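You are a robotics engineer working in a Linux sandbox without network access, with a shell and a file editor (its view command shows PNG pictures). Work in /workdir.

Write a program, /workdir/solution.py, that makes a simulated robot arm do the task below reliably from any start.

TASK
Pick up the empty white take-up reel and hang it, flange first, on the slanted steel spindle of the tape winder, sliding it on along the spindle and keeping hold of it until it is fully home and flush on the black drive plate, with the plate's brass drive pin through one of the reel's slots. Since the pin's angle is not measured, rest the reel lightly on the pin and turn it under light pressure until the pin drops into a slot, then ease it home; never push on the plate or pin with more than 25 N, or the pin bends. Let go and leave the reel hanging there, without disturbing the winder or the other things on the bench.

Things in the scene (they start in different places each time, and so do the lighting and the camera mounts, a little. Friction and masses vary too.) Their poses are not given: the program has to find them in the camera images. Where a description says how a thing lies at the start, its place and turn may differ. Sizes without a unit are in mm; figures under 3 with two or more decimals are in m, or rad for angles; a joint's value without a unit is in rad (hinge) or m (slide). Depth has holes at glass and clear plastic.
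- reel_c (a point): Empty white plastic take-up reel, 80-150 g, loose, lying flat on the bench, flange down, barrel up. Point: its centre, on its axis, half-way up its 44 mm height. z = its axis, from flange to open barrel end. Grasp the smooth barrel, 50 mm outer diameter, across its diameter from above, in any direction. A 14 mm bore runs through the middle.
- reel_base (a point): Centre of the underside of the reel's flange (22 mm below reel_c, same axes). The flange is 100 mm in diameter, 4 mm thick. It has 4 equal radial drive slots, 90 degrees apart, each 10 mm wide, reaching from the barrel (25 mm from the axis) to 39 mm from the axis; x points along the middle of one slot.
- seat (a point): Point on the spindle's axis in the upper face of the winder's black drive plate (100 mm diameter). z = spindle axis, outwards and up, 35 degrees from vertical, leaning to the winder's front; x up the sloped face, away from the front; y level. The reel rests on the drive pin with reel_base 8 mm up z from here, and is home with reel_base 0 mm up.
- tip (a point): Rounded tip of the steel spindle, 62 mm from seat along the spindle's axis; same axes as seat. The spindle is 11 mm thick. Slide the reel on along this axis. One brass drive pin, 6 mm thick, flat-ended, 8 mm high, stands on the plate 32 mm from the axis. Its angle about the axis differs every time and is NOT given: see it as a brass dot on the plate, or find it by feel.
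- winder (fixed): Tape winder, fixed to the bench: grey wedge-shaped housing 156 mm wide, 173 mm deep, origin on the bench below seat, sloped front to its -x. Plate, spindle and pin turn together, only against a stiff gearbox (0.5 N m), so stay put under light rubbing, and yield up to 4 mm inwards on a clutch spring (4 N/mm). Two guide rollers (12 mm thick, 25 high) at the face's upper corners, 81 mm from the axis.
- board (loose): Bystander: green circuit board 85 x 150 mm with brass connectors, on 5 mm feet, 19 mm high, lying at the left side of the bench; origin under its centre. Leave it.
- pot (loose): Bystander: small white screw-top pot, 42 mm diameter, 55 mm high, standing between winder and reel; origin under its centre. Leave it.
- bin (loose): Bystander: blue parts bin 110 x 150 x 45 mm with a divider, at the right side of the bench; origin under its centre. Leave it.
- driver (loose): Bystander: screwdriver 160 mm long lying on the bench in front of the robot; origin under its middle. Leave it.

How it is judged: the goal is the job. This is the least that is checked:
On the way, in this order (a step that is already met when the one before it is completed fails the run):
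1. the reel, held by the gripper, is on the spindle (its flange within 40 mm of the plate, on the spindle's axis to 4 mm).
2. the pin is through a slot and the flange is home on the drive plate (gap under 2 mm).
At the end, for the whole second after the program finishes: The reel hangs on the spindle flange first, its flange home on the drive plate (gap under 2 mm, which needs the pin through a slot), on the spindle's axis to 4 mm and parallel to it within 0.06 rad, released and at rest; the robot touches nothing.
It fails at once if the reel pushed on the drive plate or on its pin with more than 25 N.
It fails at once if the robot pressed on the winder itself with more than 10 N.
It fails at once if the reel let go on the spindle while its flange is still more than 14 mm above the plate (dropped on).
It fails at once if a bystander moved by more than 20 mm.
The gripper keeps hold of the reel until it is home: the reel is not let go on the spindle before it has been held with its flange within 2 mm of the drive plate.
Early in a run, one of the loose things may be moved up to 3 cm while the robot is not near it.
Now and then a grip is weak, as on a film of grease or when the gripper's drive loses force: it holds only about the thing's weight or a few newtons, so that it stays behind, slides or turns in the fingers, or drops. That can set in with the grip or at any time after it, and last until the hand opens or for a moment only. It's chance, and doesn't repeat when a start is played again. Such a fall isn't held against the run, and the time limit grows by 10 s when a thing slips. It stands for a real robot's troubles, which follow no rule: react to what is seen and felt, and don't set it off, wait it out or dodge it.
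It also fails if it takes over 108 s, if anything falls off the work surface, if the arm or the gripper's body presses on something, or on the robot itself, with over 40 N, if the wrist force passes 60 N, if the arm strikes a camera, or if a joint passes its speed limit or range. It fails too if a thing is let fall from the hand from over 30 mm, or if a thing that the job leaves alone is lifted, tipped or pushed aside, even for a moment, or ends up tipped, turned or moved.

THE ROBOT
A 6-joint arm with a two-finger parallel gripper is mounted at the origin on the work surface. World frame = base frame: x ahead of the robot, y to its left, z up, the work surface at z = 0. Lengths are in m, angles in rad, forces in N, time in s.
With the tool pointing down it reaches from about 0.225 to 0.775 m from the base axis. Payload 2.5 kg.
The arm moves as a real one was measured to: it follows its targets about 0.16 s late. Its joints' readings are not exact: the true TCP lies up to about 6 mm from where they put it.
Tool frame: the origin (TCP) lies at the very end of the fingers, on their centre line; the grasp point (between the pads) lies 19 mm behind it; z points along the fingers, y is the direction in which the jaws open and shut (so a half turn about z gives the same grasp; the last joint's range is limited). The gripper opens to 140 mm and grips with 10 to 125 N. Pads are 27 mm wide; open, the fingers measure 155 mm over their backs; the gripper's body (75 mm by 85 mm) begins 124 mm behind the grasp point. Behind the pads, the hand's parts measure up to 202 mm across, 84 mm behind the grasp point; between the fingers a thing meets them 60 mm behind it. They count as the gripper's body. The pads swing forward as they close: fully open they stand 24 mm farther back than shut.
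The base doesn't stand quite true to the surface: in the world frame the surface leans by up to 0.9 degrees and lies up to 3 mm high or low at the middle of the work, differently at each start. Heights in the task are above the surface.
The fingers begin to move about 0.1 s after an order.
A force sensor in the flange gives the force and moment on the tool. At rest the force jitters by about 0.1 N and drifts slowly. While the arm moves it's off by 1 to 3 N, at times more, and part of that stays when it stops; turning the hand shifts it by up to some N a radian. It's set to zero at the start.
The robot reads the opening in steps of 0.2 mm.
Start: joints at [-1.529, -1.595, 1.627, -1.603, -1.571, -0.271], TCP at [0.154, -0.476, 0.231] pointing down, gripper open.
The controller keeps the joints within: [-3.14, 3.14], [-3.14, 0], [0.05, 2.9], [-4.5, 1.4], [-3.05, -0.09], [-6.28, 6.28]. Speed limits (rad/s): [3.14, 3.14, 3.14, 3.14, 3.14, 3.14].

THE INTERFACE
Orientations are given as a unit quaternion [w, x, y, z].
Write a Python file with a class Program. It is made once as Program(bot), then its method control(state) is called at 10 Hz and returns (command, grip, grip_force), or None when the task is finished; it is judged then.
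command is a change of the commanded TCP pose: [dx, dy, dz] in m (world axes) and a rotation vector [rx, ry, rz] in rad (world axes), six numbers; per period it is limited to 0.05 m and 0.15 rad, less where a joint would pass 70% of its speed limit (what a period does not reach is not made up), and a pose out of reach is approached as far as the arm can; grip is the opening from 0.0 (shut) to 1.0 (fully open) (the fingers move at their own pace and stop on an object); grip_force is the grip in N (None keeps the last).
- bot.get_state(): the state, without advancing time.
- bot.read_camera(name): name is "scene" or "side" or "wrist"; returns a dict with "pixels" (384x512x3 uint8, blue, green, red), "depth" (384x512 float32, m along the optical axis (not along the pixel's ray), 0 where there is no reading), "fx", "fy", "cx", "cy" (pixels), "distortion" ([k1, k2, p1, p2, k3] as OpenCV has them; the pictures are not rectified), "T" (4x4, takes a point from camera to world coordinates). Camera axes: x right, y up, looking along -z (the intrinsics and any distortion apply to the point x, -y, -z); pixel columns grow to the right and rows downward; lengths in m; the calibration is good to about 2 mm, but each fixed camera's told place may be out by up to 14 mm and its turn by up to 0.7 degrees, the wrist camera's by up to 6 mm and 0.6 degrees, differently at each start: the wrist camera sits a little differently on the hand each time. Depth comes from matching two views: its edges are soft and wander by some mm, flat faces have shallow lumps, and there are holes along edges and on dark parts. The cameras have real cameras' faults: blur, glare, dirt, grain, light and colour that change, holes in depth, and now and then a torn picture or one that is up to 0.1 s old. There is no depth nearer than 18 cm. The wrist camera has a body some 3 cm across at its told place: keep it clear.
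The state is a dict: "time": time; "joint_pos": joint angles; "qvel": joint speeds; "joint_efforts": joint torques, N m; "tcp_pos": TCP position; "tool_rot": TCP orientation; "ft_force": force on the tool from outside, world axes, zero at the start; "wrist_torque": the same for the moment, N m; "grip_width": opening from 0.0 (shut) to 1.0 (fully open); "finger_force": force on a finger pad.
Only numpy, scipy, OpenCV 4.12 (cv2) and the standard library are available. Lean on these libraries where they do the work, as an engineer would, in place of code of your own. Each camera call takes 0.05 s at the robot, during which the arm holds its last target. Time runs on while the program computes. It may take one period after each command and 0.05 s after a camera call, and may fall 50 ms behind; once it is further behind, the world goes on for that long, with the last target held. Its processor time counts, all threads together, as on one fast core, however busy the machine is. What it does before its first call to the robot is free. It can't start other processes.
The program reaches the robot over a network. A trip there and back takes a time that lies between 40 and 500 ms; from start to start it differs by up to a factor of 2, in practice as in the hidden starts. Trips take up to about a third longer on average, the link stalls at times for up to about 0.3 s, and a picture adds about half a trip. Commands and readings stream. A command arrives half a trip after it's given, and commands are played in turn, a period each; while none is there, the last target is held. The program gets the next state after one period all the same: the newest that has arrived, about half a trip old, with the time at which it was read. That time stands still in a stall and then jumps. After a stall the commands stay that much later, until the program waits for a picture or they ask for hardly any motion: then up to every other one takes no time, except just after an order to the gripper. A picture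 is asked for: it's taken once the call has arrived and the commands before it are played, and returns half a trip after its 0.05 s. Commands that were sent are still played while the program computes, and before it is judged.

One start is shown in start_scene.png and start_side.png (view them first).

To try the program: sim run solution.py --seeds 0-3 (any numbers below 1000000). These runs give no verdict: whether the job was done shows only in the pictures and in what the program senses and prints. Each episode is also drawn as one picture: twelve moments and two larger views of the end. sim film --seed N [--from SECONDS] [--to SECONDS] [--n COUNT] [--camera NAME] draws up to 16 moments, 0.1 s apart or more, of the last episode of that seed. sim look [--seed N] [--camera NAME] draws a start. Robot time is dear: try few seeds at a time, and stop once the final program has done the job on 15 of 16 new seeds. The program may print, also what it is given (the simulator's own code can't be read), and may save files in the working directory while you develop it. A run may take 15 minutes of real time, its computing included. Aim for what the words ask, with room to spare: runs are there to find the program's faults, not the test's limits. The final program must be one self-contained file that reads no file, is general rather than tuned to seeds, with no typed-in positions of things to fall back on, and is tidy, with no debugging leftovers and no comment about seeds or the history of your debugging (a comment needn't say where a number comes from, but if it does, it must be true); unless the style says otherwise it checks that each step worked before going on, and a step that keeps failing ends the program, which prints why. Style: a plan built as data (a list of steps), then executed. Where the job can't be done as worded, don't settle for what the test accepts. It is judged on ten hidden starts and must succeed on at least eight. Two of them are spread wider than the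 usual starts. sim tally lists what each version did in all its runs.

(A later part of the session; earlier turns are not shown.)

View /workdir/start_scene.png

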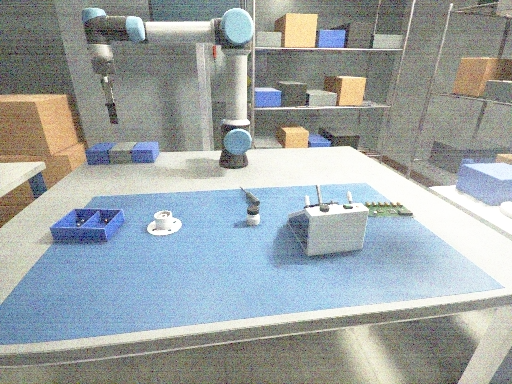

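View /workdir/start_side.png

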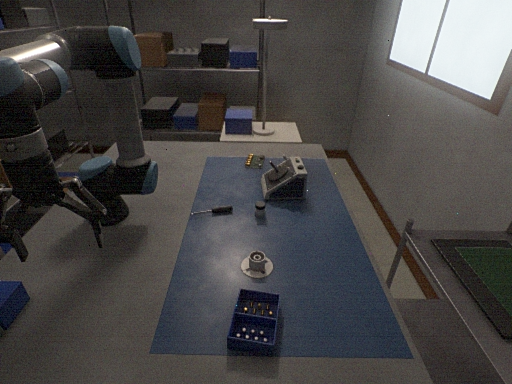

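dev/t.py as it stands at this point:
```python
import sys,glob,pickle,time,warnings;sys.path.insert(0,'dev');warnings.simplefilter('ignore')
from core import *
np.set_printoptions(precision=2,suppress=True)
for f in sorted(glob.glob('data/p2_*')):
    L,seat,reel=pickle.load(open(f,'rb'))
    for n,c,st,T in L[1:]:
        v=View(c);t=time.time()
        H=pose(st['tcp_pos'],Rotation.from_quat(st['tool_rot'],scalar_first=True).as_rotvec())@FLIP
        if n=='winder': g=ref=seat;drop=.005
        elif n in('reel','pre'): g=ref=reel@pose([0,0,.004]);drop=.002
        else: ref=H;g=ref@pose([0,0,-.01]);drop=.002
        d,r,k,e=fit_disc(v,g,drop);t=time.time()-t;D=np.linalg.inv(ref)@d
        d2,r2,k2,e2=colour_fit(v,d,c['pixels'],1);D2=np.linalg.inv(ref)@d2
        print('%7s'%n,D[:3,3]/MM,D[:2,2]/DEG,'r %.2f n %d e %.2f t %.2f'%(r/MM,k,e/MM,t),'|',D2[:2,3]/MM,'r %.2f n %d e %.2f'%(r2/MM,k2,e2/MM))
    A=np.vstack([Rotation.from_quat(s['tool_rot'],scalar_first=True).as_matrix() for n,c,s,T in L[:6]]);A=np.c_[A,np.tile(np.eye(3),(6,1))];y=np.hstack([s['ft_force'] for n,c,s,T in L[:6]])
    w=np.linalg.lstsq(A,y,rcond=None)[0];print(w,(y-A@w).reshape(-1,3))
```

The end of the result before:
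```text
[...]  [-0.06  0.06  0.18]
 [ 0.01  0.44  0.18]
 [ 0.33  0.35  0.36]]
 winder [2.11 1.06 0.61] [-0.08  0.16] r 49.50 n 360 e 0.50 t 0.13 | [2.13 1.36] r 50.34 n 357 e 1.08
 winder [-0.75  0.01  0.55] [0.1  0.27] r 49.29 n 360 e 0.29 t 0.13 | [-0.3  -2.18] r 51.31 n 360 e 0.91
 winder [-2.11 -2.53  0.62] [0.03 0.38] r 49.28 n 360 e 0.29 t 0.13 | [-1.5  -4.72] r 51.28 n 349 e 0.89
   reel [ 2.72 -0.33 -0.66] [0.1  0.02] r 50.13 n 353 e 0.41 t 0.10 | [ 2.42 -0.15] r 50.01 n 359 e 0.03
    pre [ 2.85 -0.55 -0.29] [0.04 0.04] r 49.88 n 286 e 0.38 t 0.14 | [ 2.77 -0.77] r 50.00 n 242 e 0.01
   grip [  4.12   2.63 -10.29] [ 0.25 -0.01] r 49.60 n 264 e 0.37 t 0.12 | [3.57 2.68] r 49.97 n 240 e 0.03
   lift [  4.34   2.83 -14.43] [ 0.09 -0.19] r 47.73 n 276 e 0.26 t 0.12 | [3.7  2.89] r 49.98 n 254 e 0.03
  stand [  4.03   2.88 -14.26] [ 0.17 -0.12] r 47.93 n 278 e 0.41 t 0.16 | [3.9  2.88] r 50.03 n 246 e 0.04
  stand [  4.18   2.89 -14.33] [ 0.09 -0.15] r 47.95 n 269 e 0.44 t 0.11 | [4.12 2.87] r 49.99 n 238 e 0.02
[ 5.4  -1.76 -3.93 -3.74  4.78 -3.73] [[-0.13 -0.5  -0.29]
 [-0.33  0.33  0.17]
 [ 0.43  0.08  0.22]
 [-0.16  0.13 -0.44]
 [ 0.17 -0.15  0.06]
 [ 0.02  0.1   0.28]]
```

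```bash
cd /workdir; cat > solution.py <<'E'
"""Hang the take-up reel on the tape winder's spindle.

Everything is located in the wrist camera's depth image. The job is the list PLAN at the end of
this file; Program runs it step by step and goes over to a recovery list when a step's check fails.

Poses are 4x4 matrices, in the world frame unless the name says otherwise. The reel's pose has its
origin under the flange, z along the bore and x along a slot. The seat's pose has its origin in the
drive plate's face, z along the spindle and x up the slope.
"""
from collections import Counter
from typing import Callable, NamedTuple

import cv2
import numpy as np
from numpy.linalg import inv, norm
from scipy.optimize import least_squares
from scipy.spatial.transform import Rotation

MM = 1e-3
DEG = np.pi / 180
PERIOD = 0.1

# The parts.
DISC_RADIUS = 50 * MM           # of both the flange and the drive plate
FLANGE_THICKNESS = 4 * MM
BARREL_WIDTH = 50 * MM
SLOT_WIDTH = 10 * MM
SLOT_PITCH = 90 * DEG
SPINDLE_TILT = 35 * DEG
SPINDLE_LENGTH = 62 * MM
PLATE_PROUD = 12 * MM           # the plate's face above the housing's, as seen in depth
PIN_ORBIT = 32 * MM
PIN_HEIGHT = 8 * MM
PIN_PLAY = 2 * MM / PIN_ORBIT   # turn from a slot's middle until the pin meets its side
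CLUTCH_STIFFNESS = 4 / MM

# The hand.
FULL_OPENING = 140 * MM
CLEAR_OPENING = 80 * MM
GRIP_FORCE = 60
GRASP_HEIGHT = 15 * MM          # TCP above the underside of the flange

# The motions.
SPEED, TURN_SPEED = 0.25, 1.0   # mean speeds of free moves
TRAVEL_HEIGHT = 180 * MM        # clears the winder
LOOK_DISTANCE = 100 * MM        # TCP from the seat when looking at it
STANDOFF = SPINDLE_LENGTH + 10 * MM
ABOVE_PIN = PIN_HEIGHT + 3 * MM
LIGHT_PRESS = 6.0
SEARCH_RUN_UP = 18 * DEG        # the reel is set down with a slot this far short of the pin
HOME_TOLERANCE = 1.5 * MM
SURVEY_SPOTS = [(0.42, 0.0), (0.30, 0.2), (0.30, -0.2)]   # where the hand goes to view the bench

FLIP = np.diag([1.0, -1.0, -1.0, 1.0])   # turns a frame's z round, e.g. to point the tool at it


class StepFailed(Exception):
    """A step's check was not met."""


class ReelLost(StepFailed):
    """The reel is no longer between the fingers."""


class ReelAskew(StepFailed):
    """The reel has moved too far in the fingers to be put on the spindle."""


# ---------------------------------------------------------------- geometry

def pose(position=(0, 0, 0), rotvec=(0, 0, 0)):
    T = np.eye(4)
    T[:3, :3] = Rotation.from_rotvec(rotvec).as_matrix()
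    T[:3, 3] = position
    return T


def along_z(height, turn=0.0):
    return pose((0, 0, height), (0, 0, turn))


def frame(origin, z, x_hint):
    z = z / norm(z)
    y = np.cross(z, x_hint)
    y /= norm(y)
    T = np.eye(4)
    T[:3] = np.column_stack([np.cross(y, z), y, z, origin])
    return T


def to_local(T, points):
    return (points - T[:3, 3]) @ T[:3, :3]


def turn_of(T):
    return np.arctan2(T[1, 0], T[0, 0])


def tilt_of(T):
    return np.arccos(np.clip(T[2, 2], -1, 1))


def wrap(angle, period=2 * np.pi):
    return (angle + period / 2) % period - period / 2


def difference(a, b):
    """The shift and the rotation vector, in world axes, that lead from pose a to pose b."""
    return b[:3, 3] - a[:3, 3], Rotation.from_matrix(b[:3, :3] @ a[:3, :3].T).as_rotvec()


# ---------------------------------------------------------------- perception

def pixel_rays(shot):
    """Each pixel's ray at unit depth, in the camera's axes."""
    K = np.array([[shot["fx"], 0, shot["cx"]], [0, shot["fy"], shot["cy"]], [0, 0, 1]])
    pixels = np.indices(shot["depth"].shape, dtype=np.float32)[::-1].reshape(2, -1).T
    x, y = cv2.undistortPoints(pixels[:, None], K, np.asarray(shot["distortion"]))[:, 0].T
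    return np.column_stack([x, -y, -np.ones_like(x)]).reshape(*shot["depth"].shape, 3)


class View(NamedTuple):
    """A depth picture, with the poses that the camera and the hand had when it was taken."""
    depth: np.ndarray
    rays: np.ndarray
    camera: np.ndarray
    hand: np.ndarray

    def points(self, T):
        """All depth readings as points in frame T."""
        seen = self.depth > 0
        return to_local(inv(self.camera) @ T, self.rays[seen] * self.depth[seen, None])

    def around(self, T):
        """The part of the picture that shows a disc at pose T, with a margin."""
        centre = to_local(self.camera, T[:3, 3])
        off = np.abs(self.rays[..., :2] * -centre[2] - centre[:2]).max(-1)
        x, y, w, h = cv2.boundingRect((off < 1.7 * DISC_RADIUS).astype(np.uint8))
        if min(w, h) < 20:
            raise StepFailed("the place to look at is outside the picture")
        window = np.s_[y:y + h, x:x + w]
        return self._replace(depth=self.depth[window], rays=self.rays[window])

    def over(self, T):
        """Per pixel: where its ray meets T's xy plane, and the reading's height above that plane."""
        camera = inv(T) @ self.camera
        rays, eye = self.rays @ camera[:3, :3].T, camera[:3, 3]
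        xy = eye[:2] - rays[..., :2] * (eye[2] / rays[..., 2:])
        return xy, np.where(self.depth > 0, eye[2] + rays[..., 2] * self.depth, np.nan)


def fit_plane(points, tilts=(0, 40 * DEG), band=1.5 * MM):
    """Origin and upward normal of the best supported plane whose tilt lies in the given range."""
    if len(points) < 150:
        raise StepFailed("too little depth to fit a plane")
    rng = np.random.default_rng(len(points))
    a, b, c = rng.choice(points, (3, 1000))
    normals = np.cross(b - a, c - a)
    normals *= (np.sign(normals[:, 2]) / (norm(normals, axis=1) + 1e-12))[:, None]
    allowed = (normals[:, 2] <= np.cos(tilts[0])) & (normals[:, 2] >= np.cos(tilts[1]))
    gaps = rng.choice(points, 600) @ normals.T - (a * normals).sum(1)
    support = (np.abs(gaps) < band).sum(0) * allowed
    if support.max() < 60:
        raise StepFailed("no flat face where one was expected")
    origin, normal = a[support.argmax()], normals[support.argmax()]
    for _ in range(3):
        near = points[np.abs((points - origin) @ normal) < band]
        origin, normal = near.mean(0), np.linalg.eigh(np.cov(near.T))[1][:, 0]
    return origin, normal * np.sign(normal[2])


def match_rings(xy, rings, cell=3 * MM, reach=23):
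    """Centre and score (0 to 1) of the spot where flagged points best fill concentric rings.

    rings is a list of (inner radius, outer radius, one flag per point).
    """
    corner = xy.min(0) - reach * cell
    index = ((xy - corner) / cell).astype(int)
    shape = index.max(0) + reach
    cells = np.ravel_multi_index(index.T, shape)
    radius = np.hypot(*np.mgrid[-reach:reach + 1, -reach:reach + 1]) * cell

    def count(flags, kernel):
        grid = np.bincount(cells, flags, shape.prod()).reshape(shape)
        return cv2.filter2D(grid.astype(np.float32), -1, kernel.astype(np.float32))

    score = 1.0
    for inner, outer, flags in rings:
        ring = (radius >= inner) & (radius <= outer)
        score = score * count(flags, ring) / (count(None, ring) + 10)
    best = np.unravel_index(score.argmax(), score.shape)
    return corner + (np.array(best) + 0.5) * cell, score[best]


def find_bench(view):
    points = view.points(np.eye(4))[::5]
    origin, normal = fit_plane(points[np.abs(points[:, 2]) < 30 * MM], (0, 4 * DEG), 2 * MM)
    return frame(np.array([0, 0, origin @ normal / normal[2]]), normal, (1, 0, 0))


def bench_points(view, bench):
    """Points within the arm's reach and under its travel height, in the bench's frame."""
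    points = view.points(bench)
    return points[(norm(points[:, :2], axis=1) < 0.95) & (np.abs(points[:, 2] - 75 * MM) < 85 * MM)]


def spot_reel(view, bench):
    """Rough pose of the standing reel: a barrel, a low ring round it, and bare bench round that."""
    points = bench_points(view, bench)
    height = points[:, 2]
    xy, score = match_rings(points[:, :2], [
        (0, 26 * MM, (height > 12 * MM) & (height < 52 * MM)),
        (31 * MM, 47 * MM, (height > 2 * MM) & (height < 10 * MM)),
        (54 * MM, 62 * MM, height < 2 * MM)])
    if score < 0.25:
        raise StepFailed("no reel standing on its flange is in view")
    return bench @ pose((*xy, 0))


def spot_seat(view, bench):
    """Rough pose of the seat: the middle of a raised disc on a sloped face."""
    points = bench_points(view, bench)
    points = points[points[:, 2] > 58 * MM]
    origin, normal = fit_plane(points, (SPINDLE_TILT - 4 * DEG, SPINDLE_TILT + 4 * DEG), 2 * MM)
    face = frame(origin, normal, (0, 0, 1))
    points = to_local(face, points)
    matches = []
    for level in (0, -PLATE_PROUD):   # the plane found is either the housing's or the plate's
        height = points[:, 2] - level
        xy, score = match_rings(points[:, :2], [
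            (10 * MM, 46 * MM, np.abs(height - PLATE_PROUD) < 4 * MM),
            (54 * MM, 62 * MM, np.abs(height) < 4 * MM)])
        matches.append((score, (*xy, level + PLATE_PROUD)))
    score, centre = max(matches)
    if score < 0.5:
        raise StepFailed("the winder's drive plate is not in view")
    return bench @ face @ pose(centre)


def fit_disc(view, disc, drop, depth_range):
    """Pose of the face of the plate or the flange, starting from a guess.

    The face is sought within depth_range of the guess; its rim is where depth falls away by drop.
    """
    def near(mask, size):
        return cv2.dilate(mask.astype(np.uint8), np.ones((size, size), np.uint8)) > 0

    for reach in (depth_range, 6 * MM, 4 * MM):
        points = view.points(disc)
        radius = norm(points[:, :2], axis=1)
        ring = (radius > 29 * MM) & (radius < 46 * MM) & (np.abs(points[:, 2]) < reach)
        origin, normal = fit_plane(points[ring])
        disc = disc @ frame(normal * (origin @ normal), normal, (1, 0, 0))

        xy, height = view.over(disc)
        face = np.abs(height) < drop
        rim = xy[face & near(~face, 3) & near(height < -drop, 7) & ~near(height > 4 * MM, 7)
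                 & (np.abs(norm(xy, axis=-1) - DISC_RADIUS) < min(reach + 4 * MM, 14 * MM))]
        if len(rim) < 80:
            raise StepFailed("too little of a disc's rim is in view")
        circle = least_squares(lambda c: norm(rim - c[:2], axis=1) - c[2], (0, 0, DISC_RADIUS),
                               loss="cauchy", f_scale=MM, x_scale=MM)
        disc = disc @ pose((*circle.x[:2], 0))
    if abs(circle.x[2] - DISC_RADIUS) > 4 * MM or np.median(np.abs(circle.fun)) > 1.0 * MM:
        raise StepFailed("the outline in view is not that of a 100 mm disc")
    return disc


def fit_reel(view, guess, depth_range=12 * MM):
    """Pose of the reel, with x along the slot that is nearest to the guess's x."""
    flange = guess @ along_z(FLANGE_THICKNESS)
    view = view.around(flange)
    flange = fit_disc(view, flange, 2 * MM, depth_range)

    xy, height = view.over(flange)
    radius = norm(xy, axis=-1)
    band = (radius > 29 * MM) & (radius < 37 * MM) & (height < 2 * MM)
    through = height[band] < -2 * MM
    if through.sum() < 10:
        raise StepFailed("the disc in view has no slots")
    turns = np.arange(-45, 45, 0.5) * DEG
    off_slot = wrap(np.arctan2(xy[band, 1], xy[band, 0]) - turns[:, None], SLOT_PITCH) * radius[band]
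    in_slot = np.clip((SLOT_WIDTH / 2 - np.abs(off_slot)) / (3 * MM) + 0.5, 0, 1)
    return flange @ along_z(-FLANGE_THICKNESS, turns[(in_slot @ (through - 0.5)).argmax()])


def fit_pin(view, plate):
    """The pin's angle in the plate's frame, or None if it does not stand out."""
    points = view.points(plate)
    points = points[(np.abs(norm(points[:, :2], axis=1) - PIN_ORBIT) < 5 * MM)
                    & (points[:, 2] > 2 * MM) & (points[:, 2] < PIN_HEIGHT + 4 * MM)]
    if len(points) < 5:
        return None
    top = points[norm(points[:, :2] - np.median(points[:, :2], axis=0), axis=1) < 5 * MM]
    if len(top) < 0.6 * len(points):
        return None
    x, y = np.average(top[:, :2], axis=0, weights=top[:, 2])
    return np.arctan2(y, x)


def reconcile(hands, plates):
    """The correction to the camera's mount that makes several sightings of the plate agree.

    Returns it (in the tool frame), the corrected sightings, and how far they still differ.
    """
    def correction(x):
        return pose((x[0], x[1], 0), (x[2], x[3], 0))

    def corrected(x):
        return np.array([hand @ correction(x) @ inv(hand) @ plate for hand, plate in zip(hands, plates)])

    def scatter(x):
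        sightings = corrected(x)
        marks = np.hstack([sightings[:, :3, 3], sightings[:, :3, 2] * 2 * DISC_RADIUS])
        return (marks - marks.mean(0)).ravel() / MM

    fit = least_squares(scatter, np.zeros(4))
    return correction(fit.x), corrected(fit.x), np.abs(fit.fun).max() * MM


def clear_grasp_turn(obstacles):
    """The least turn of the hand about the reel that keeps it clear of points in the reel's frame."""
    radius = norm(obstacles[:, :2], axis=1)
    points = obstacles[(obstacles[:, 2] > 10 * MM) & (radius > DISC_RADIUS) & (radius < 0.16)]
    half_width = np.interp(points[:, 2], (50 * MM, 90 * MM), (55 * MM, 101 * MM))
    half_depth = np.interp(points[:, 2], (50 * MM, 130 * MM), (15 * MM, 45 * MM))

    def merit(turn):
        x, y, _ = np.abs(to_local(along_z(0, turn), points)).T
        gap = np.hypot(np.maximum(x - half_depth, 0), np.maximum(y - half_width, 0))
        return gap.min(initial=30 * MM) - 3 * MM * abs(turn)

    return max(np.arange(-90, 91, 10) * DEG, key=merit)


# ---------------------------------------------------------------- the robot

class Arm:
    """Motion, camera and force sensor. Methods that take time are generators of commands."""

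    def __init__(self, bot):
        self.bot = bot
        self.state = bot.get_state()
        self.target = self.hand()
        self.opening = FULL_OPENING
        self.holding = False
        self.rays = None
        self.mount = None
        self.mount_fix = np.eye(4)
        self.free_readings = []
        self.turning_bias = np.zeros(3)
        self.fixed_bias = np.zeros(3)

    def hand(self):
        w, x, y, z = self.state["tool_rot"]
        return pose(self.state["tcp_pos"], Rotation.from_quat((x, y, z, w)).as_rotvec())

    def width(self):
        return self.state["grip_width"] * FULL_OPENING

    def step_to(self, target):
        command = np.concatenate(difference(self.target, target))
        self.target = target
        yield command, self.opening / FULL_OPENING, GRIP_FORCE
        if self.holding and self.width() < 0.8 * BARREL_WIDTH:
            self.holding = False
            raise ReelLost("the reel has slipped out of the fingers")

    def wait(self, seconds):
        for _ in range(round(seconds / PERIOD)):
            yield from self.step_to(self.target)

    def wait_for(self, condition, seconds):
        for _ in range(round(seconds / PERIOD)):
            if condition():
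                return True
            yield from self.step_to(self.target)
        return False

    def move(self, *goals, speed=SPEED):
        """Go to each goal in turn along a straight line, easing in and out."""
        for goal in goals:
            start = self.target
            shift, turn = difference(start, goal)
            seconds = max(norm(shift) / speed, norm(turn) / TURN_SPEED, 3 * np.sqrt(norm(shift)), 0.3)
            for phase in np.linspace(0, np.pi, int(np.ceil(seconds / PERIOD)) + 1)[1:]:
                share = (1 - np.cos(phase)) / 2
                between = pose(rotvec=turn * share) @ start
                between[:3, 3] = start[:3, 3] + shift * share
                yield from self.step_to(between)

    def settle(self):
        """Wait until the readings show the hand at its target."""
        def arrived():
            shift, turn = difference(self.hand(), self.target)
            return norm(shift) < 1 * MM and norm(turn) < 0.3 * DEG

        if not (yield from self.wait_for(arrived, 2.5)):
            self.target = self.hand()
            raise StepFailed("the arm did not get to where it was sent")

    def open(self, opening=CLEAR_OPENING):
        self.holding = False
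        self.opening = opening
        if not (yield from self.wait_for(lambda: self.width() > opening - 8 * MM, 4)):
            raise StepFailed("the fingers did not open")

    def close(self):
        self.opening = 0.0
        firm = yield from self.wait_for(lambda: self.state["finger_force"] > 0.7 * GRIP_FORCE, 3)
        if not firm or abs(self.width() - BARREL_WIDTH) > 7 * MM:
            raise StepFailed("the fingers have no firm grip on the barrel")
        self.holding = True

    def look(self, interpret):
        """Take a picture at rest and return interpret(view); a bad picture is taken again."""
        yield from self.wait(0.4)
        for retakes_left in (2, 1, 0):
            shot = self.bot.read_camera("wrist")
            self.state = self.bot.get_state()
            if self.mount is None:
                self.rays = pixel_rays(shot)
                yield from self.settle()
                self.mount = inv(self.hand()) @ shot["T"]
            hand = shot["T"] @ inv(self.mount)
            shift, turn = difference(hand, self.target)
            if norm(shift) > 3 * MM or norm(turn) > 1 * DEG:
                yield from self.settle()
            view = View(cv2.medianBlur(shot["depth"], 3), self.rays, hand @ self.mount_fix @ self.mount, hand)
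            try:
                return interpret(view)
            except StepFailed:
                if not retakes_left:
                    raise
            yield from self.wait(PERIOD)

    def learn_force_bias(self):
        """Note a reading of the free, empty hand: part of the sensor's offset turns with the tool."""
        self.free_readings.append((np.hstack([self.hand()[:3, :3], np.eye(3)]), self.state["ft_force"]))
        rows, forces = (np.concatenate(part) for part in zip(*self.free_readings))
        self.turning_bias, self.fixed_bias = np.split(np.linalg.lstsq(rows, forces, rcond=0.02)[0], 2)

    def force(self):
        return self.state["ft_force"] - self.hand()[:3, :3] @ self.turning_bias - self.fixed_bias

    def mean_force(self, samples=3):
        total = np.zeros(3)
        for _ in range(samples):
            yield from self.wait(PERIOD)
            total += self.force()
        return total / samples

    def tare(self):
        yield from self.settle()
        self.fixed_bias = self.fixed_bias + (yield from self.mean_force())


# ---------------------------------------------------------------- the steps

class Job:
    """The steps of the plan and what they have found out."""

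    def __init__(self, arm):
        self.arm = arm
        self.bench = None
        self.overview = None        # the picture of the whole bench
        self.seat = None
        self.pin = None             # angle about the spindle, if it was seen
        self.reel = None            # where the reel was last seen on the bench
        self.held = None            # the reel's pose in the tool frame
        self.searches = 0
        self.in_slot = False

    # Finding things

    def scan_bench(self, spot_thing):
        """View the bench from above, from one place after another, until spot_thing succeeds."""
        def interpret(view):
            self.overview, self.bench = view, find_bench(view)
            return spot_thing(view, self.bench)

        for x, y in SURVEY_SPOTS:
            yield from self.arm.move(pose((x, y, 2 * TRAVEL_HEIGHT), (0, -0.2, 0)) @ FLIP)
            try:
                return (yield from self.arm.look(interpret))
            except StepFailed:
                if (x, y) == SURVEY_SPOTS[-1]:
                    raise

    def find_winder(self):
        self.seat = yield from self.scan_bench(spot_seat)
        self.arm.learn_force_bias()

    def gauge_winder(self):
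        """Measure seat and pin with the hand turned three ways, which shows the camera's offset too."""
        def interpret(view):
            view = view.around(self.seat)
            plate = fit_disc(view, self.seat, PLATE_PROUD / 3, 8 * MM)
            return view.hand, plate, fit_pin(view, plate)

        self.arm.mount_fix = np.eye(4)
        sightings = []
        for turn in (-45 * DEG, 0, 45 * DEG):
            yield from self.arm.move(self.seat @ along_z(LOOK_DISTANCE, turn) @ FLIP)
            sightings.append((yield from self.arm.look(interpret)))
            self.arm.learn_force_bias()
        hands, plates, pins = zip(*sightings)
        mount_fix, plates, scatter = reconcile(hands, plates)
        if scatter > 0.9 * MM:
            raise StepFailed(f"the sightings of the plate differ by {scatter / MM:.1f} mm")
        self.arm.mount_fix = mount_fix
        mean = plates.mean(0)
        self.seat = frame(mean[:3, 3], mean[:3, 2], mean[:3, 0])
        pins = np.exp(1j * np.array([pin for pin in pins if pin is not None]))
        agree = len(pins) >= 2 and abs(pins.mean()) > np.cos(3 * DEG)
        self.pin = np.angle(pins.mean()) if agree else None

    def find_reel(self):
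        try:
            self.reel = spot_reel(self.overview, self.bench)
        except StepFailed:
            yield from self.find_reel_again()

    def find_reel_again(self):
        yield from self.arm.open()
        yield from self.rise()
        self.reel = yield from self.scan_bench(spot_reel)

    # Fetching the reel

    def rise(self):
        """Draw the hand back along its own axis until it is clear of everything."""
        hand = self.arm.target
        shortfall = TRAVEL_HEIGHT + 25 * MM - hand[2, 3]
        if shortfall > 0:
            yield from self.arm.move(hand @ along_z(shortfall / hand[2, 2]))

    def facing_like_seat(self, T):
        return frame(T[:3, 3], T[:3, 2], self.seat[:3, 0])

    def approach_reel(self):
        """Look at the reel afresh, as it may have been moved, and stop just above its barrel."""
        def interpret(view):
            bench = find_bench(view)
            reel = self.facing_like_seat(fit_reel(view, spot_reel(view, bench)))
            obstacles = np.vstack([bench_points(v, bench) for v in (view, self.overview)])
            return reel @ along_z(0, clear_grasp_turn(to_local(inv(bench) @ reel, obstacles)))

        self.arm.opening = CLEAR_OPENING
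        yield from self.rise()
        yield from self.arm.move(self.facing_like_seat(self.reel) @ along_z(TRAVEL_HEIGHT + 10 * MM) @ FLIP)
        self.reel = yield from self.arm.look(interpret)
        self.arm.learn_force_bias()
        yield from self.arm.move(self.reel @ along_z(TRAVEL_HEIGHT - 10 * MM) @ FLIP)
        yield from self.arm.move(self.reel @ along_z(70 * MM) @ FLIP)

    def take_hold(self, reel):
        """Put the open fingers round the barrel, turned as the given pose is, and close them."""
        yield from self.arm.move(reel @ along_z(GRASP_HEIGHT) @ FLIP)
        yield from self.arm.settle()
        yield from self.arm.close()
        self.held = FLIP @ along_z(-GRASP_HEIGHT)

    def grasp_reel(self):
        yield from self.arm.open()
        yield from self.arm.move(self.reel @ along_z(70 * MM) @ FLIP)
        seen = yield from self.arm.look(lambda view: fit_reel(view, self.reel))
        self.reel = frame(seen[:3, 3], seen[:3, 2], self.reel[:3, 0])
        yield from self.take_hold(self.reel)

    def measure_grip(self):
        """Update the reel's pose in the hand; returns how far it has slid along the fingers."""
        def interpret(view):
            return inv(view.hand) @ fit_reel(view, view.hand @ self.held, 25 * MM)

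        before = self.held
        self.held = yield from self.arm.look(interpret)
        return abs(self.held[2, 3] - before[2, 3])

    def lift_reel(self):
        yield from self.arm.move(self.arm.target @ along_z(-20 * MM))
        slid = yield from self.measure_grip()
        if slid > 3 * MM or tilt_of(FLIP @ self.held) > 4 * DEG:
            raise ReelAskew("the reel slid in the fingers as it was lifted")

    def put_reel_back(self):
        """Stand the reel where it was picked up, so that it can be gripped anew."""
        def standing(height):
            turn = turn_of(FLIP @ self.held)
            return self.reel @ along_z(height, turn) @ inv(self.held)

        if norm((self.arm.target @ self.held - self.reel)[:2, 3]) > DISC_RADIUS:
            yield from self.rise()
            yield from self.arm.move(standing(TRAVEL_HEIGHT), standing(30 * MM))
            yield from self.measure_grip()
        yield from self.arm.move(standing(2 * MM), speed=0.05)
        yield from self.arm.settle()
        yield from self.arm.open()

    def carry_reel(self):
        yield from self.arm.move(self.reel @ along_z(TRAVEL_HEIGHT + GRASP_HEIGHT) @ FLIP,
                                 self.seat @ along_z(STANDOFF + 35 * MM + GRASP_HEIGHT) @ FLIP)

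    # Working on the spindle

    def on_seat(self, hand):
        """The held reel's pose in the seat's frame for a given pose of the hand."""
        return inv(self.seat) @ hand @ self.held

    def reel_height(self):
        return self.on_seat(self.arm.hand())[2, 3]

    def push(self):
        """The force on the reel in the seat's axes."""
        return self.arm.force() @ self.seat[:3, :3]

    def line_up(self, height):
        """Bring the reel onto the spindle's axis, turned for the next search for the pin."""
        turn = turn_of(self.on_seat(self.arm.target))
        if self.pin is not None:
            run_up = SEARCH_RUN_UP if self.searches == 0 else 0
            turn += wrap(self.pin - run_up - turn, SLOT_PITCH)
        yield from self.arm.move(self.seat @ along_z(height, turn) @ inv(self.held))

    def nudge(self, rise=0.0, turn=0.0):
        """One period's motion along and about the spindle, giving way to any sideways force."""
        side = self.push()[:2]
        give = np.clip((norm(side) - 3) * 0.015 * MM, 0, 0.15 * MM) * side / (norm(side) + 1e-9)
        reel = pose((*give, rise)) @ self.on_seat(self.arm.target) @ along_z(0, turn)
        yield from self.arm.step_to(self.seat @ reel @ inv(self.held))

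    def slide(self, floor, lead):
        """Slide the reel down to a height; returns True if it meets something first.

        The target never runs further than lead ahead of the last reading, so however late the
        readings are, a contact presses the clutch spring in by no more than that.
        """
        contact_force = min(0.7 * lead * CLUTCH_STIFFNESS, 8.0)
        in_contact = 0
        for _ in range(round(15 / PERIOD)):
            height, push = self.reel_height(), self.push()[2]
            in_contact = in_contact + 1 if push > contact_force else 0
            if in_contact >= 4:
                return True
            if height < floor + lead / 3:
                return False
            goal = max(height + push / CLUTCH_STIFFNESS - lead, floor)
            rise = goal - self.on_seat(self.arm.target)[2, 3]
            yield from self.nudge(np.clip(rise, -lead / 4, lead / 4))
        raise StepFailed("the reel makes no headway along the spindle")

    def press_lightly(self, floor):
        return self.slide(floor, LIGHT_PRESS / CLUTCH_STIFFNESS)

    def aim_reel(self):
        """Measure the reel in the fingers and hold it just off the spindle's tip."""
        height = self.on_seat(self.arm.target)[2, 3]
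        yield from self.arm.move(pose(self.seat[:3, 2] * (STANDOFF + 25 * MM - height)) @ self.arm.target)
        yield from self.measure_grip()
        grip = FLIP @ self.held
        if tilt_of(grip) > 15 * DEG or grip[2, 3] < -GRASP_HEIGHT - 18 * MM:
            raise ReelAskew("the reel has slid or swung too far in the fingers")
        yield from self.line_up(STANDOFF + 6 * MM)
        yield from self.line_up(STANDOFF)
        yield from self.arm.tare()

    def thread_reel(self):
        """Go carefully over the tip, then briskly until the pin is near."""
        if (yield from self.slide(SPINDLE_LENGTH - 9 * MM, 3.5 * MM)):
            raise StepFailed("the bore missed the spindle's tip")
        if (yield from self.slide(30 * MM, 8 * MM)):
            raise StepFailed("the reel sticks on the spindle")

    def rest_on_pin(self):
        if self.reel_height() > ABOVE_PIN + 5 * MM:
            yield from self.slide(ABOVE_PIN, 3.5 * MM)
        yield from self.measure_grip()
        height = self.on_seat(self.arm.target)[2, 3]
        yield from self.arm.move(pose(self.seat[:3, 2] * max(ABOVE_PIN - height, 0)) @ self.arm.target)
        yield from self.line_up(max(height, ABOVE_PIN))
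        yield from self.arm.tare()
        touched = yield from self.press_lightly(PIN_HEIGHT / 3)
        self.searches += 1
        self.in_slot = not touched
        if touched and self.reel_height() > ABOVE_PIN:
            raise StepFailed("the reel stopped short of the pin")

    def turn_until_pin_drops(self):
        """Turn the reel on the pin until the clutch spring's push falls away."""
        if self.in_slot:
            return
        trust_sighting = self.pin is not None and self.searches == 1
        sweep = 2 * SEARCH_RUN_UP if trust_sighting else SLOT_PITCH + 10 * DEG
        start = turn_of(self.on_seat(self.arm.target))

        def turned(hand):
            return wrap(turn_of(self.on_seat(hand)) - start)

        resting = (yield from self.arm.mean_force()) @ self.seat[:3, 2]
        slack = []
        for _ in range(round(25 / PERIOD)):
            turn = turned(self.arm.hand())
            slack = slack + [turn] if self.push()[2] < 0.4 * resting else []
            if len(slack) >= 3:
                self.in_slot = True
                to_middle = slack[0] + 0.8 * PIN_PLAY - turned(self.arm.target)
                for _ in range(3):
                    yield from self.nudge(turn=to_middle / 3)
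                return
            if turn > sweep:
                break
            # Staying within the pin's play of the last reading keeps the plate from being dragged round.
            limit = (slack[0] if slack else turn) + 1.3 * PIN_PLAY
            yield from self.nudge(turn=np.clip(limit - turned(self.arm.target), 0, 1 * DEG))
        raise StepFailed("the pin did not drop into a slot")

    def ease_home(self):
        yield from self.press_lightly(-4 * MM)
        yield from self.measure_grip()
        if self.reel_height() > HOME_TOLERANCE / 3:
            raise StepFailed(f"the flange is still {self.reel_height() / MM:.1f} mm above the plate")

    def let_go(self):
        yield from self.nudge(np.clip(self.push()[2] - 2, 0, LIGHT_PRESS) / CLUTCH_STIFFNESS)
        yield from self.arm.open()

    def view_hung_reel(self):
        """Draw back along the spindle and return the reel's pose in the seat's frame."""
        turn = turn_of(inv(self.seat) @ self.arm.target)
        yield from self.arm.move(self.seat @ along_z(LOOK_DISTANCE, turn) @ FLIP)
        guess = self.seat @ along_z(PIN_HEIGHT / 2)
        return inv(self.seat) @ (yield from self.arm.look(lambda view: fit_reel(view, guess, 10 * MM)))

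    def check_result(self):
        reel = yield from self.view_hung_reel()
        gap, off_axis, tilt = reel[2, 3], norm(reel[:2, 3]), tilt_of(reel)
        report = f"gap {gap / MM:.1f} mm, {off_axis / MM:.1f} mm off the axis, tilt {tilt / DEG:.1f} deg"
        if gap > HOME_TOLERANCE or off_axis > 3 * MM or tilt > 2.5 * DEG:
            raise StepFailed(f"the reel does not hang flush: {report}")
        print(f"The reel hangs home: {report}.")

    def retake_reel(self):
        """Grip the reel again where it hangs on the spindle."""
        yield from self.arm.open()
        try:
            reel = yield from self.view_hung_reel()
        except StepFailed as reason:
            raise ReelLost(f"the reel is not on the spindle ({reason})")
        yield from self.take_hold(self.seat @ along_z(reel[2, 3], turn_of(inv(self.seat) @ self.arm.target)))


# ---------------------------------------------------------------- the plan

class Step(NamedTuple):
    action: Callable
    retry_from: Callable = None     # the step to go back to after a failure; by default this one
    if_lost: Callable = Job.find_reel_again
    tries: int = 3


PLAN = [
    Step(Job.find_winder, tries=2),
    Step(Job.gauge_winder),
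    Step(Job.find_reel, tries=1),
    Step(Job.approach_reel, retry_from=Job.find_reel_again),
    Step(Job.grasp_reel, retry_from=Job.regrasp),
    Step(Job.lift_reel, retry_from=Job.regrasp, if_lost=Job.regrasp, tries=4),
    Step(Job.carry_reel),
    Step(Job.aim_reel),
    Step(Job.thread_reel, retry_from=Job.aim_reel, if_lost=Job.retake_reel),
    Step(Job.rest_on_pin, if_lost=Job.retake_reel),
    Step(Job.turn_until_pin_drops, retry_from=Job.rest_on_pin, if_lost=Job.retake_reel),
    Step(Job.ease_home, retry_from=Job.rest_on_pin, if_lost=Job.retake_reel, tries=5),
    Step(Job.let_go, if_lost=Job.let_go),
    Step(Job.check_result, retry_from=Job.retake_reel, tries=2),
]

# Steps taken only after a failure, each with the step of the plan that follows it.
RECOVERIES = [
    (Step(Job.find_reel_again, tries=1), Job.approach_reel),
    (Step(Job.regrasp), Job.approach_reel),
    (Step(Job.put_reel_back, retry_from=Job.find_reel_again), Job.approach_reel),
    (Step(Job.retake_reel), Job.rest_on_pin),
]


def steps_from(action):
    """The steps that remain to be done, beginning with the given one."""
    for step, follower in RECOVERIES:
        if step.action is action:
            return [step] + steps_from(follower)
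    return PLAN[[step.action for step in PLAN].index(action):]


class Program:
    def __init__(self, bot):
        self.arm = Arm(bot)
        self.job = Job(self.arm)
        self.commands = self.execute()

    def control(self, state):
        self.arm.state = state
        return next(self.commands, None)

    def execute(self):
        remaining, failures = list(PLAN), Counter()
        while remaining:
            step = remaining.pop(0)
            try:
                yield from step.action(self.job)
            except StepFailed as reason:
                name = step.action.__name__
                failures[name] += 1
                print(f"{self.arm.state['time']:.1f} s, {name}: {reason}")
                if failures[name] >= step.tries:
                    print(f"Giving up: {name} failed {failures[name]} time(s).")
                    return
                if isinstance(reason, ReelLost):
                    remaining = steps_from(step.if_lost)
                elif isinstance(reason, ReelAskew):
                    remaining = steps_from(Job.put_reel_back)
                else:
                    remaining = steps_from(step.retry_from or step.action)
E
python3 - <<'E'
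s=open('/workdir/solution.py').read()
s=s.replace('''    def grasp_reel(self):
        yield from self.arm.open()
        yield from self.arm.move(self.reel @ along_z(70 * MM) @ FLIP)
''','''    def grasp_reel(self):
''')
s=s.replace('''        self.arm.opening = CLEAR_OPENING
        yield from self.rise()
''','''        yield from self.arm.open()
        yield from self.rise()
''')
s=s.replace("Job.regrasp), Job.approach_reel),","XX").replace("    (Step(XX\n","").replace("Job.regrasp","Job.approach_reel")
open('/workdir/solution.py','w').write(s)
E
cat > dev/hooks.py <<'E'

# ---- development hooks
import pickle as _pk, time as _tm, os as _os
np.set_printoptions(precision=2,suppress=True,linewidth=200)
_P=Program
class Program(_P):
    def __init__(s,bot):
        s.f=open('data/run_%.0f.pkl'%(_tm.time()*1000%1e9),'wb'); print(s.f.name); s.name=''
        class B:
            def get_state(_): return bot.get_state()
            def read_camera(_,n):
                c=bot.read_camera(n); _pk.dump(('pic',s.name,c,bot.get_state(),s.job.seat,s.job.held,s.job.reel,s.arm.mount_fix),s.f); s.f.flush(); return c
        super().__init__(B()); s.line=[]
    def control(s,st):
        r=super().control(st); j=s.job
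        g=s.commands.gi_yieldfrom; n=g.__name__ if g is not None else 'end'
        if n!=s.name:
            x=''
            if s.name=='gauge_winder': x='seat %s yaw %.0f pin %s fix %s %s'%(j.seat[:3,3]/MM,turn_of(j.seat)/DEG,j.pin and round(j.pin/DEG,1),s.arm.mount_fix[:2,3]/MM,s.arm.mount_fix[:2,2]/DEG)
            if s.name=='grasp_reel': x='reel %s yaw %.0f w %.1f ff %.0f'%(j.reel[:3,3]/MM,turn_of(j.reel)/DEG,s.arm.width()/MM,st['finger_force'])
            if s.name in('lift_reel','aim_reel','rest_on_pin','ease_home'): G=FLIP@j.held; x='held %s %s %.1f '%(G[:3,3]/MM,G[:2,2]/DEG,turn_of(G)/DEG)
            if s.name in('thread_reel','rest_on_pin','turn_until_pin_drops','ease_home'): R=j.on_seat(s.arm.hand()); x+='at %s pinoff %.1f F %s'%(R[:3,3]/MM,wrap(turn_of(j.on_seat(s.arm.target))-(j.pin or 0),SLOT_PITCH)/DEG,j.push())
            if x: print(' %.1f %s %s'%(s.arm.state['time'],s.name,x))
            s.name=n
        if j.held is not None:
            R=j.on_seat(s.arm.hand());C=j.on_seat(s.arm.target)
            _pk.dump(('st',n,s.arm.state['time'],R[:3,3]/MM,turn_of(R)/DEG,C[2,3]/MM,j.push(),s.arm.width()/MM,st['finger_force']),s.f); s.f.flush()
        return r
E
cat > dev/go.sh <<'E'
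cd /workdir; cat solution.py dev/hooks.py > dev/dbg.py; sim run dev/dbg.py --seeds $1
E
cat > dev/t.py <<'E'
import sys,glob,pickle,time,warnings;sys.path.insert(0,'.')
from solution import *
np.set_printoptions(precision=2,suppress=True)
for f in sorted(glob.glob('data/p1_*')):
    L=pickle.load(open(f,'rb'));c=L[3][1];t=time.time();v=View(cv2.medianBlur(c['depth'],3),pixel_rays(c),c['T'],None);b=find_bench(v);print(spot_reel(v,b)[:3,3]/MM,spot_seat(v,b)[:3,3]/MM,time.time()-t)
for f in sorted(glob.glob('data/p2_*')):
    L,seat,reel=pickle.load(open(f,'rb'));S=[]
    for n,c,st,T in L[1:]:
        H=pose(st['tcp_pos'],Rotation.from_quat(st['tool_rot'],scalar_first=True).as_rotvec())
        v=View(cv2.medianBlur(c['depth'],3),pixel_rays(c),c['T'],H);t=time.time();x=0
        if n=='winder': ref=seat;v=v.around(seat);d=fit_disc(v,seat,.004,.008);x=fit_pin(v,d)/DEG;S.append((H,d))
        elif n in('reel','pre'): ref=reel;d=fit_reel(v,reel)
        else: ref=H@FLIP;d=fit_reel(v,ref@along_z(-.015),.025)
        t=time.time()-t;D=np.linalg.inv(ref)@d
        print('%7s'%n,D[:3,3]/MM,D[:2,2]/DEG,'%.1f %.1f t %.2f'%(turn_of(D)/DEG,x,t))
    C,_,sc=reconcile(*zip(*S));print(C[:2,3]/MM,C[:2,2]/DEG,sc/MM)
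E
python3 dev/t.py
```

```text
[ 629.7  -250.01   -0.31] [631.27 170.42  99.11] 0.27584385871887207
[583.93  62.06   4.1 ] [ 585.75 -193.01   95.52] 0.24532079696655273
[653.09 133.46   1.61] [ 604.18 -191.2    93.98] 0.2492234706878662
[573.24 -65.41  -0.77] [605.01 168.46  95.21] 0.2529613971710205
 winder [ 2.08 -1.33 -2.48] [-0.49  0.2 ] 0.0 156.4 t 0.06
 winder [ 2.53 -4.61 -2.5 ] [-0.12  0.12] 0.0 157.9 t 0.06
 winder [ 4.86 -6.68 -2.55] [0.2  0.34] -0.0 157.2 t 0.06
   reel [ 1.88  1.32 -0.63] [-0.02  0.05] -25.0 0.0 t 0.06
    pre [1.73 0.35 0.05] [0.12 0.01] -25.0 0.0 t 0.07
   grip [  1.91  -3.07 -14.34] [ 0.22 -0.04] -24.0 0.0 t 0.06
   lift [  1.83  -2.72 -14.45] [ 0.09 -0.15] -25.0 0.0 t 0.07
  stand [  1.48  -2.94 -14.3 ] [ 0.17 -0.1 ] -24.5 0.0 t 0.07
  stand [  1.87  -2.68 -14.26] [ 0.28 -0.1 ] -25.0 0.0 t 0.07
[ 3.58 -2.85] [0.1  0.49] 0.07549009668959827
 winder [2.15 1.01 0.61] [-0.04  0.16] -0.0 -171.0 t 0.05
 winder [-0.65  0.05  0.55] [0.09 0.26] -0.0 -169.5 t 0.05
 winder [-2.03 -2.57  0.61] [0.04 0.41] -0.0 -169.3 t 0.05
   reel [ 2.78 -0.33 -0.65] [0.09 0.03] 4.5 0.0 t 0.05
    pre [ 2.92 -0.6  -0.28] [0.05 0.05] 4.0 0.0 t 0.06
   grip [  4.05   2.64 -14.28] [ 0.28 -0.01] 18.0 0.0 t 0.06
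   lift [  4.1    2.92 -18.43] [ 0.12 -0.17] 18.5 0.0 t 0.05
  stand [  3.77   2.71 -18.27] [ 0.17 -0.11] 19.5 0.0 t 0.04
  stand [  3.92   3.2  -18.32] [ 0.16 -0.16] 17.0 0.0 t 0.05
[2.21 2.84] [0.18 0.06] 0.04076332304780994
```

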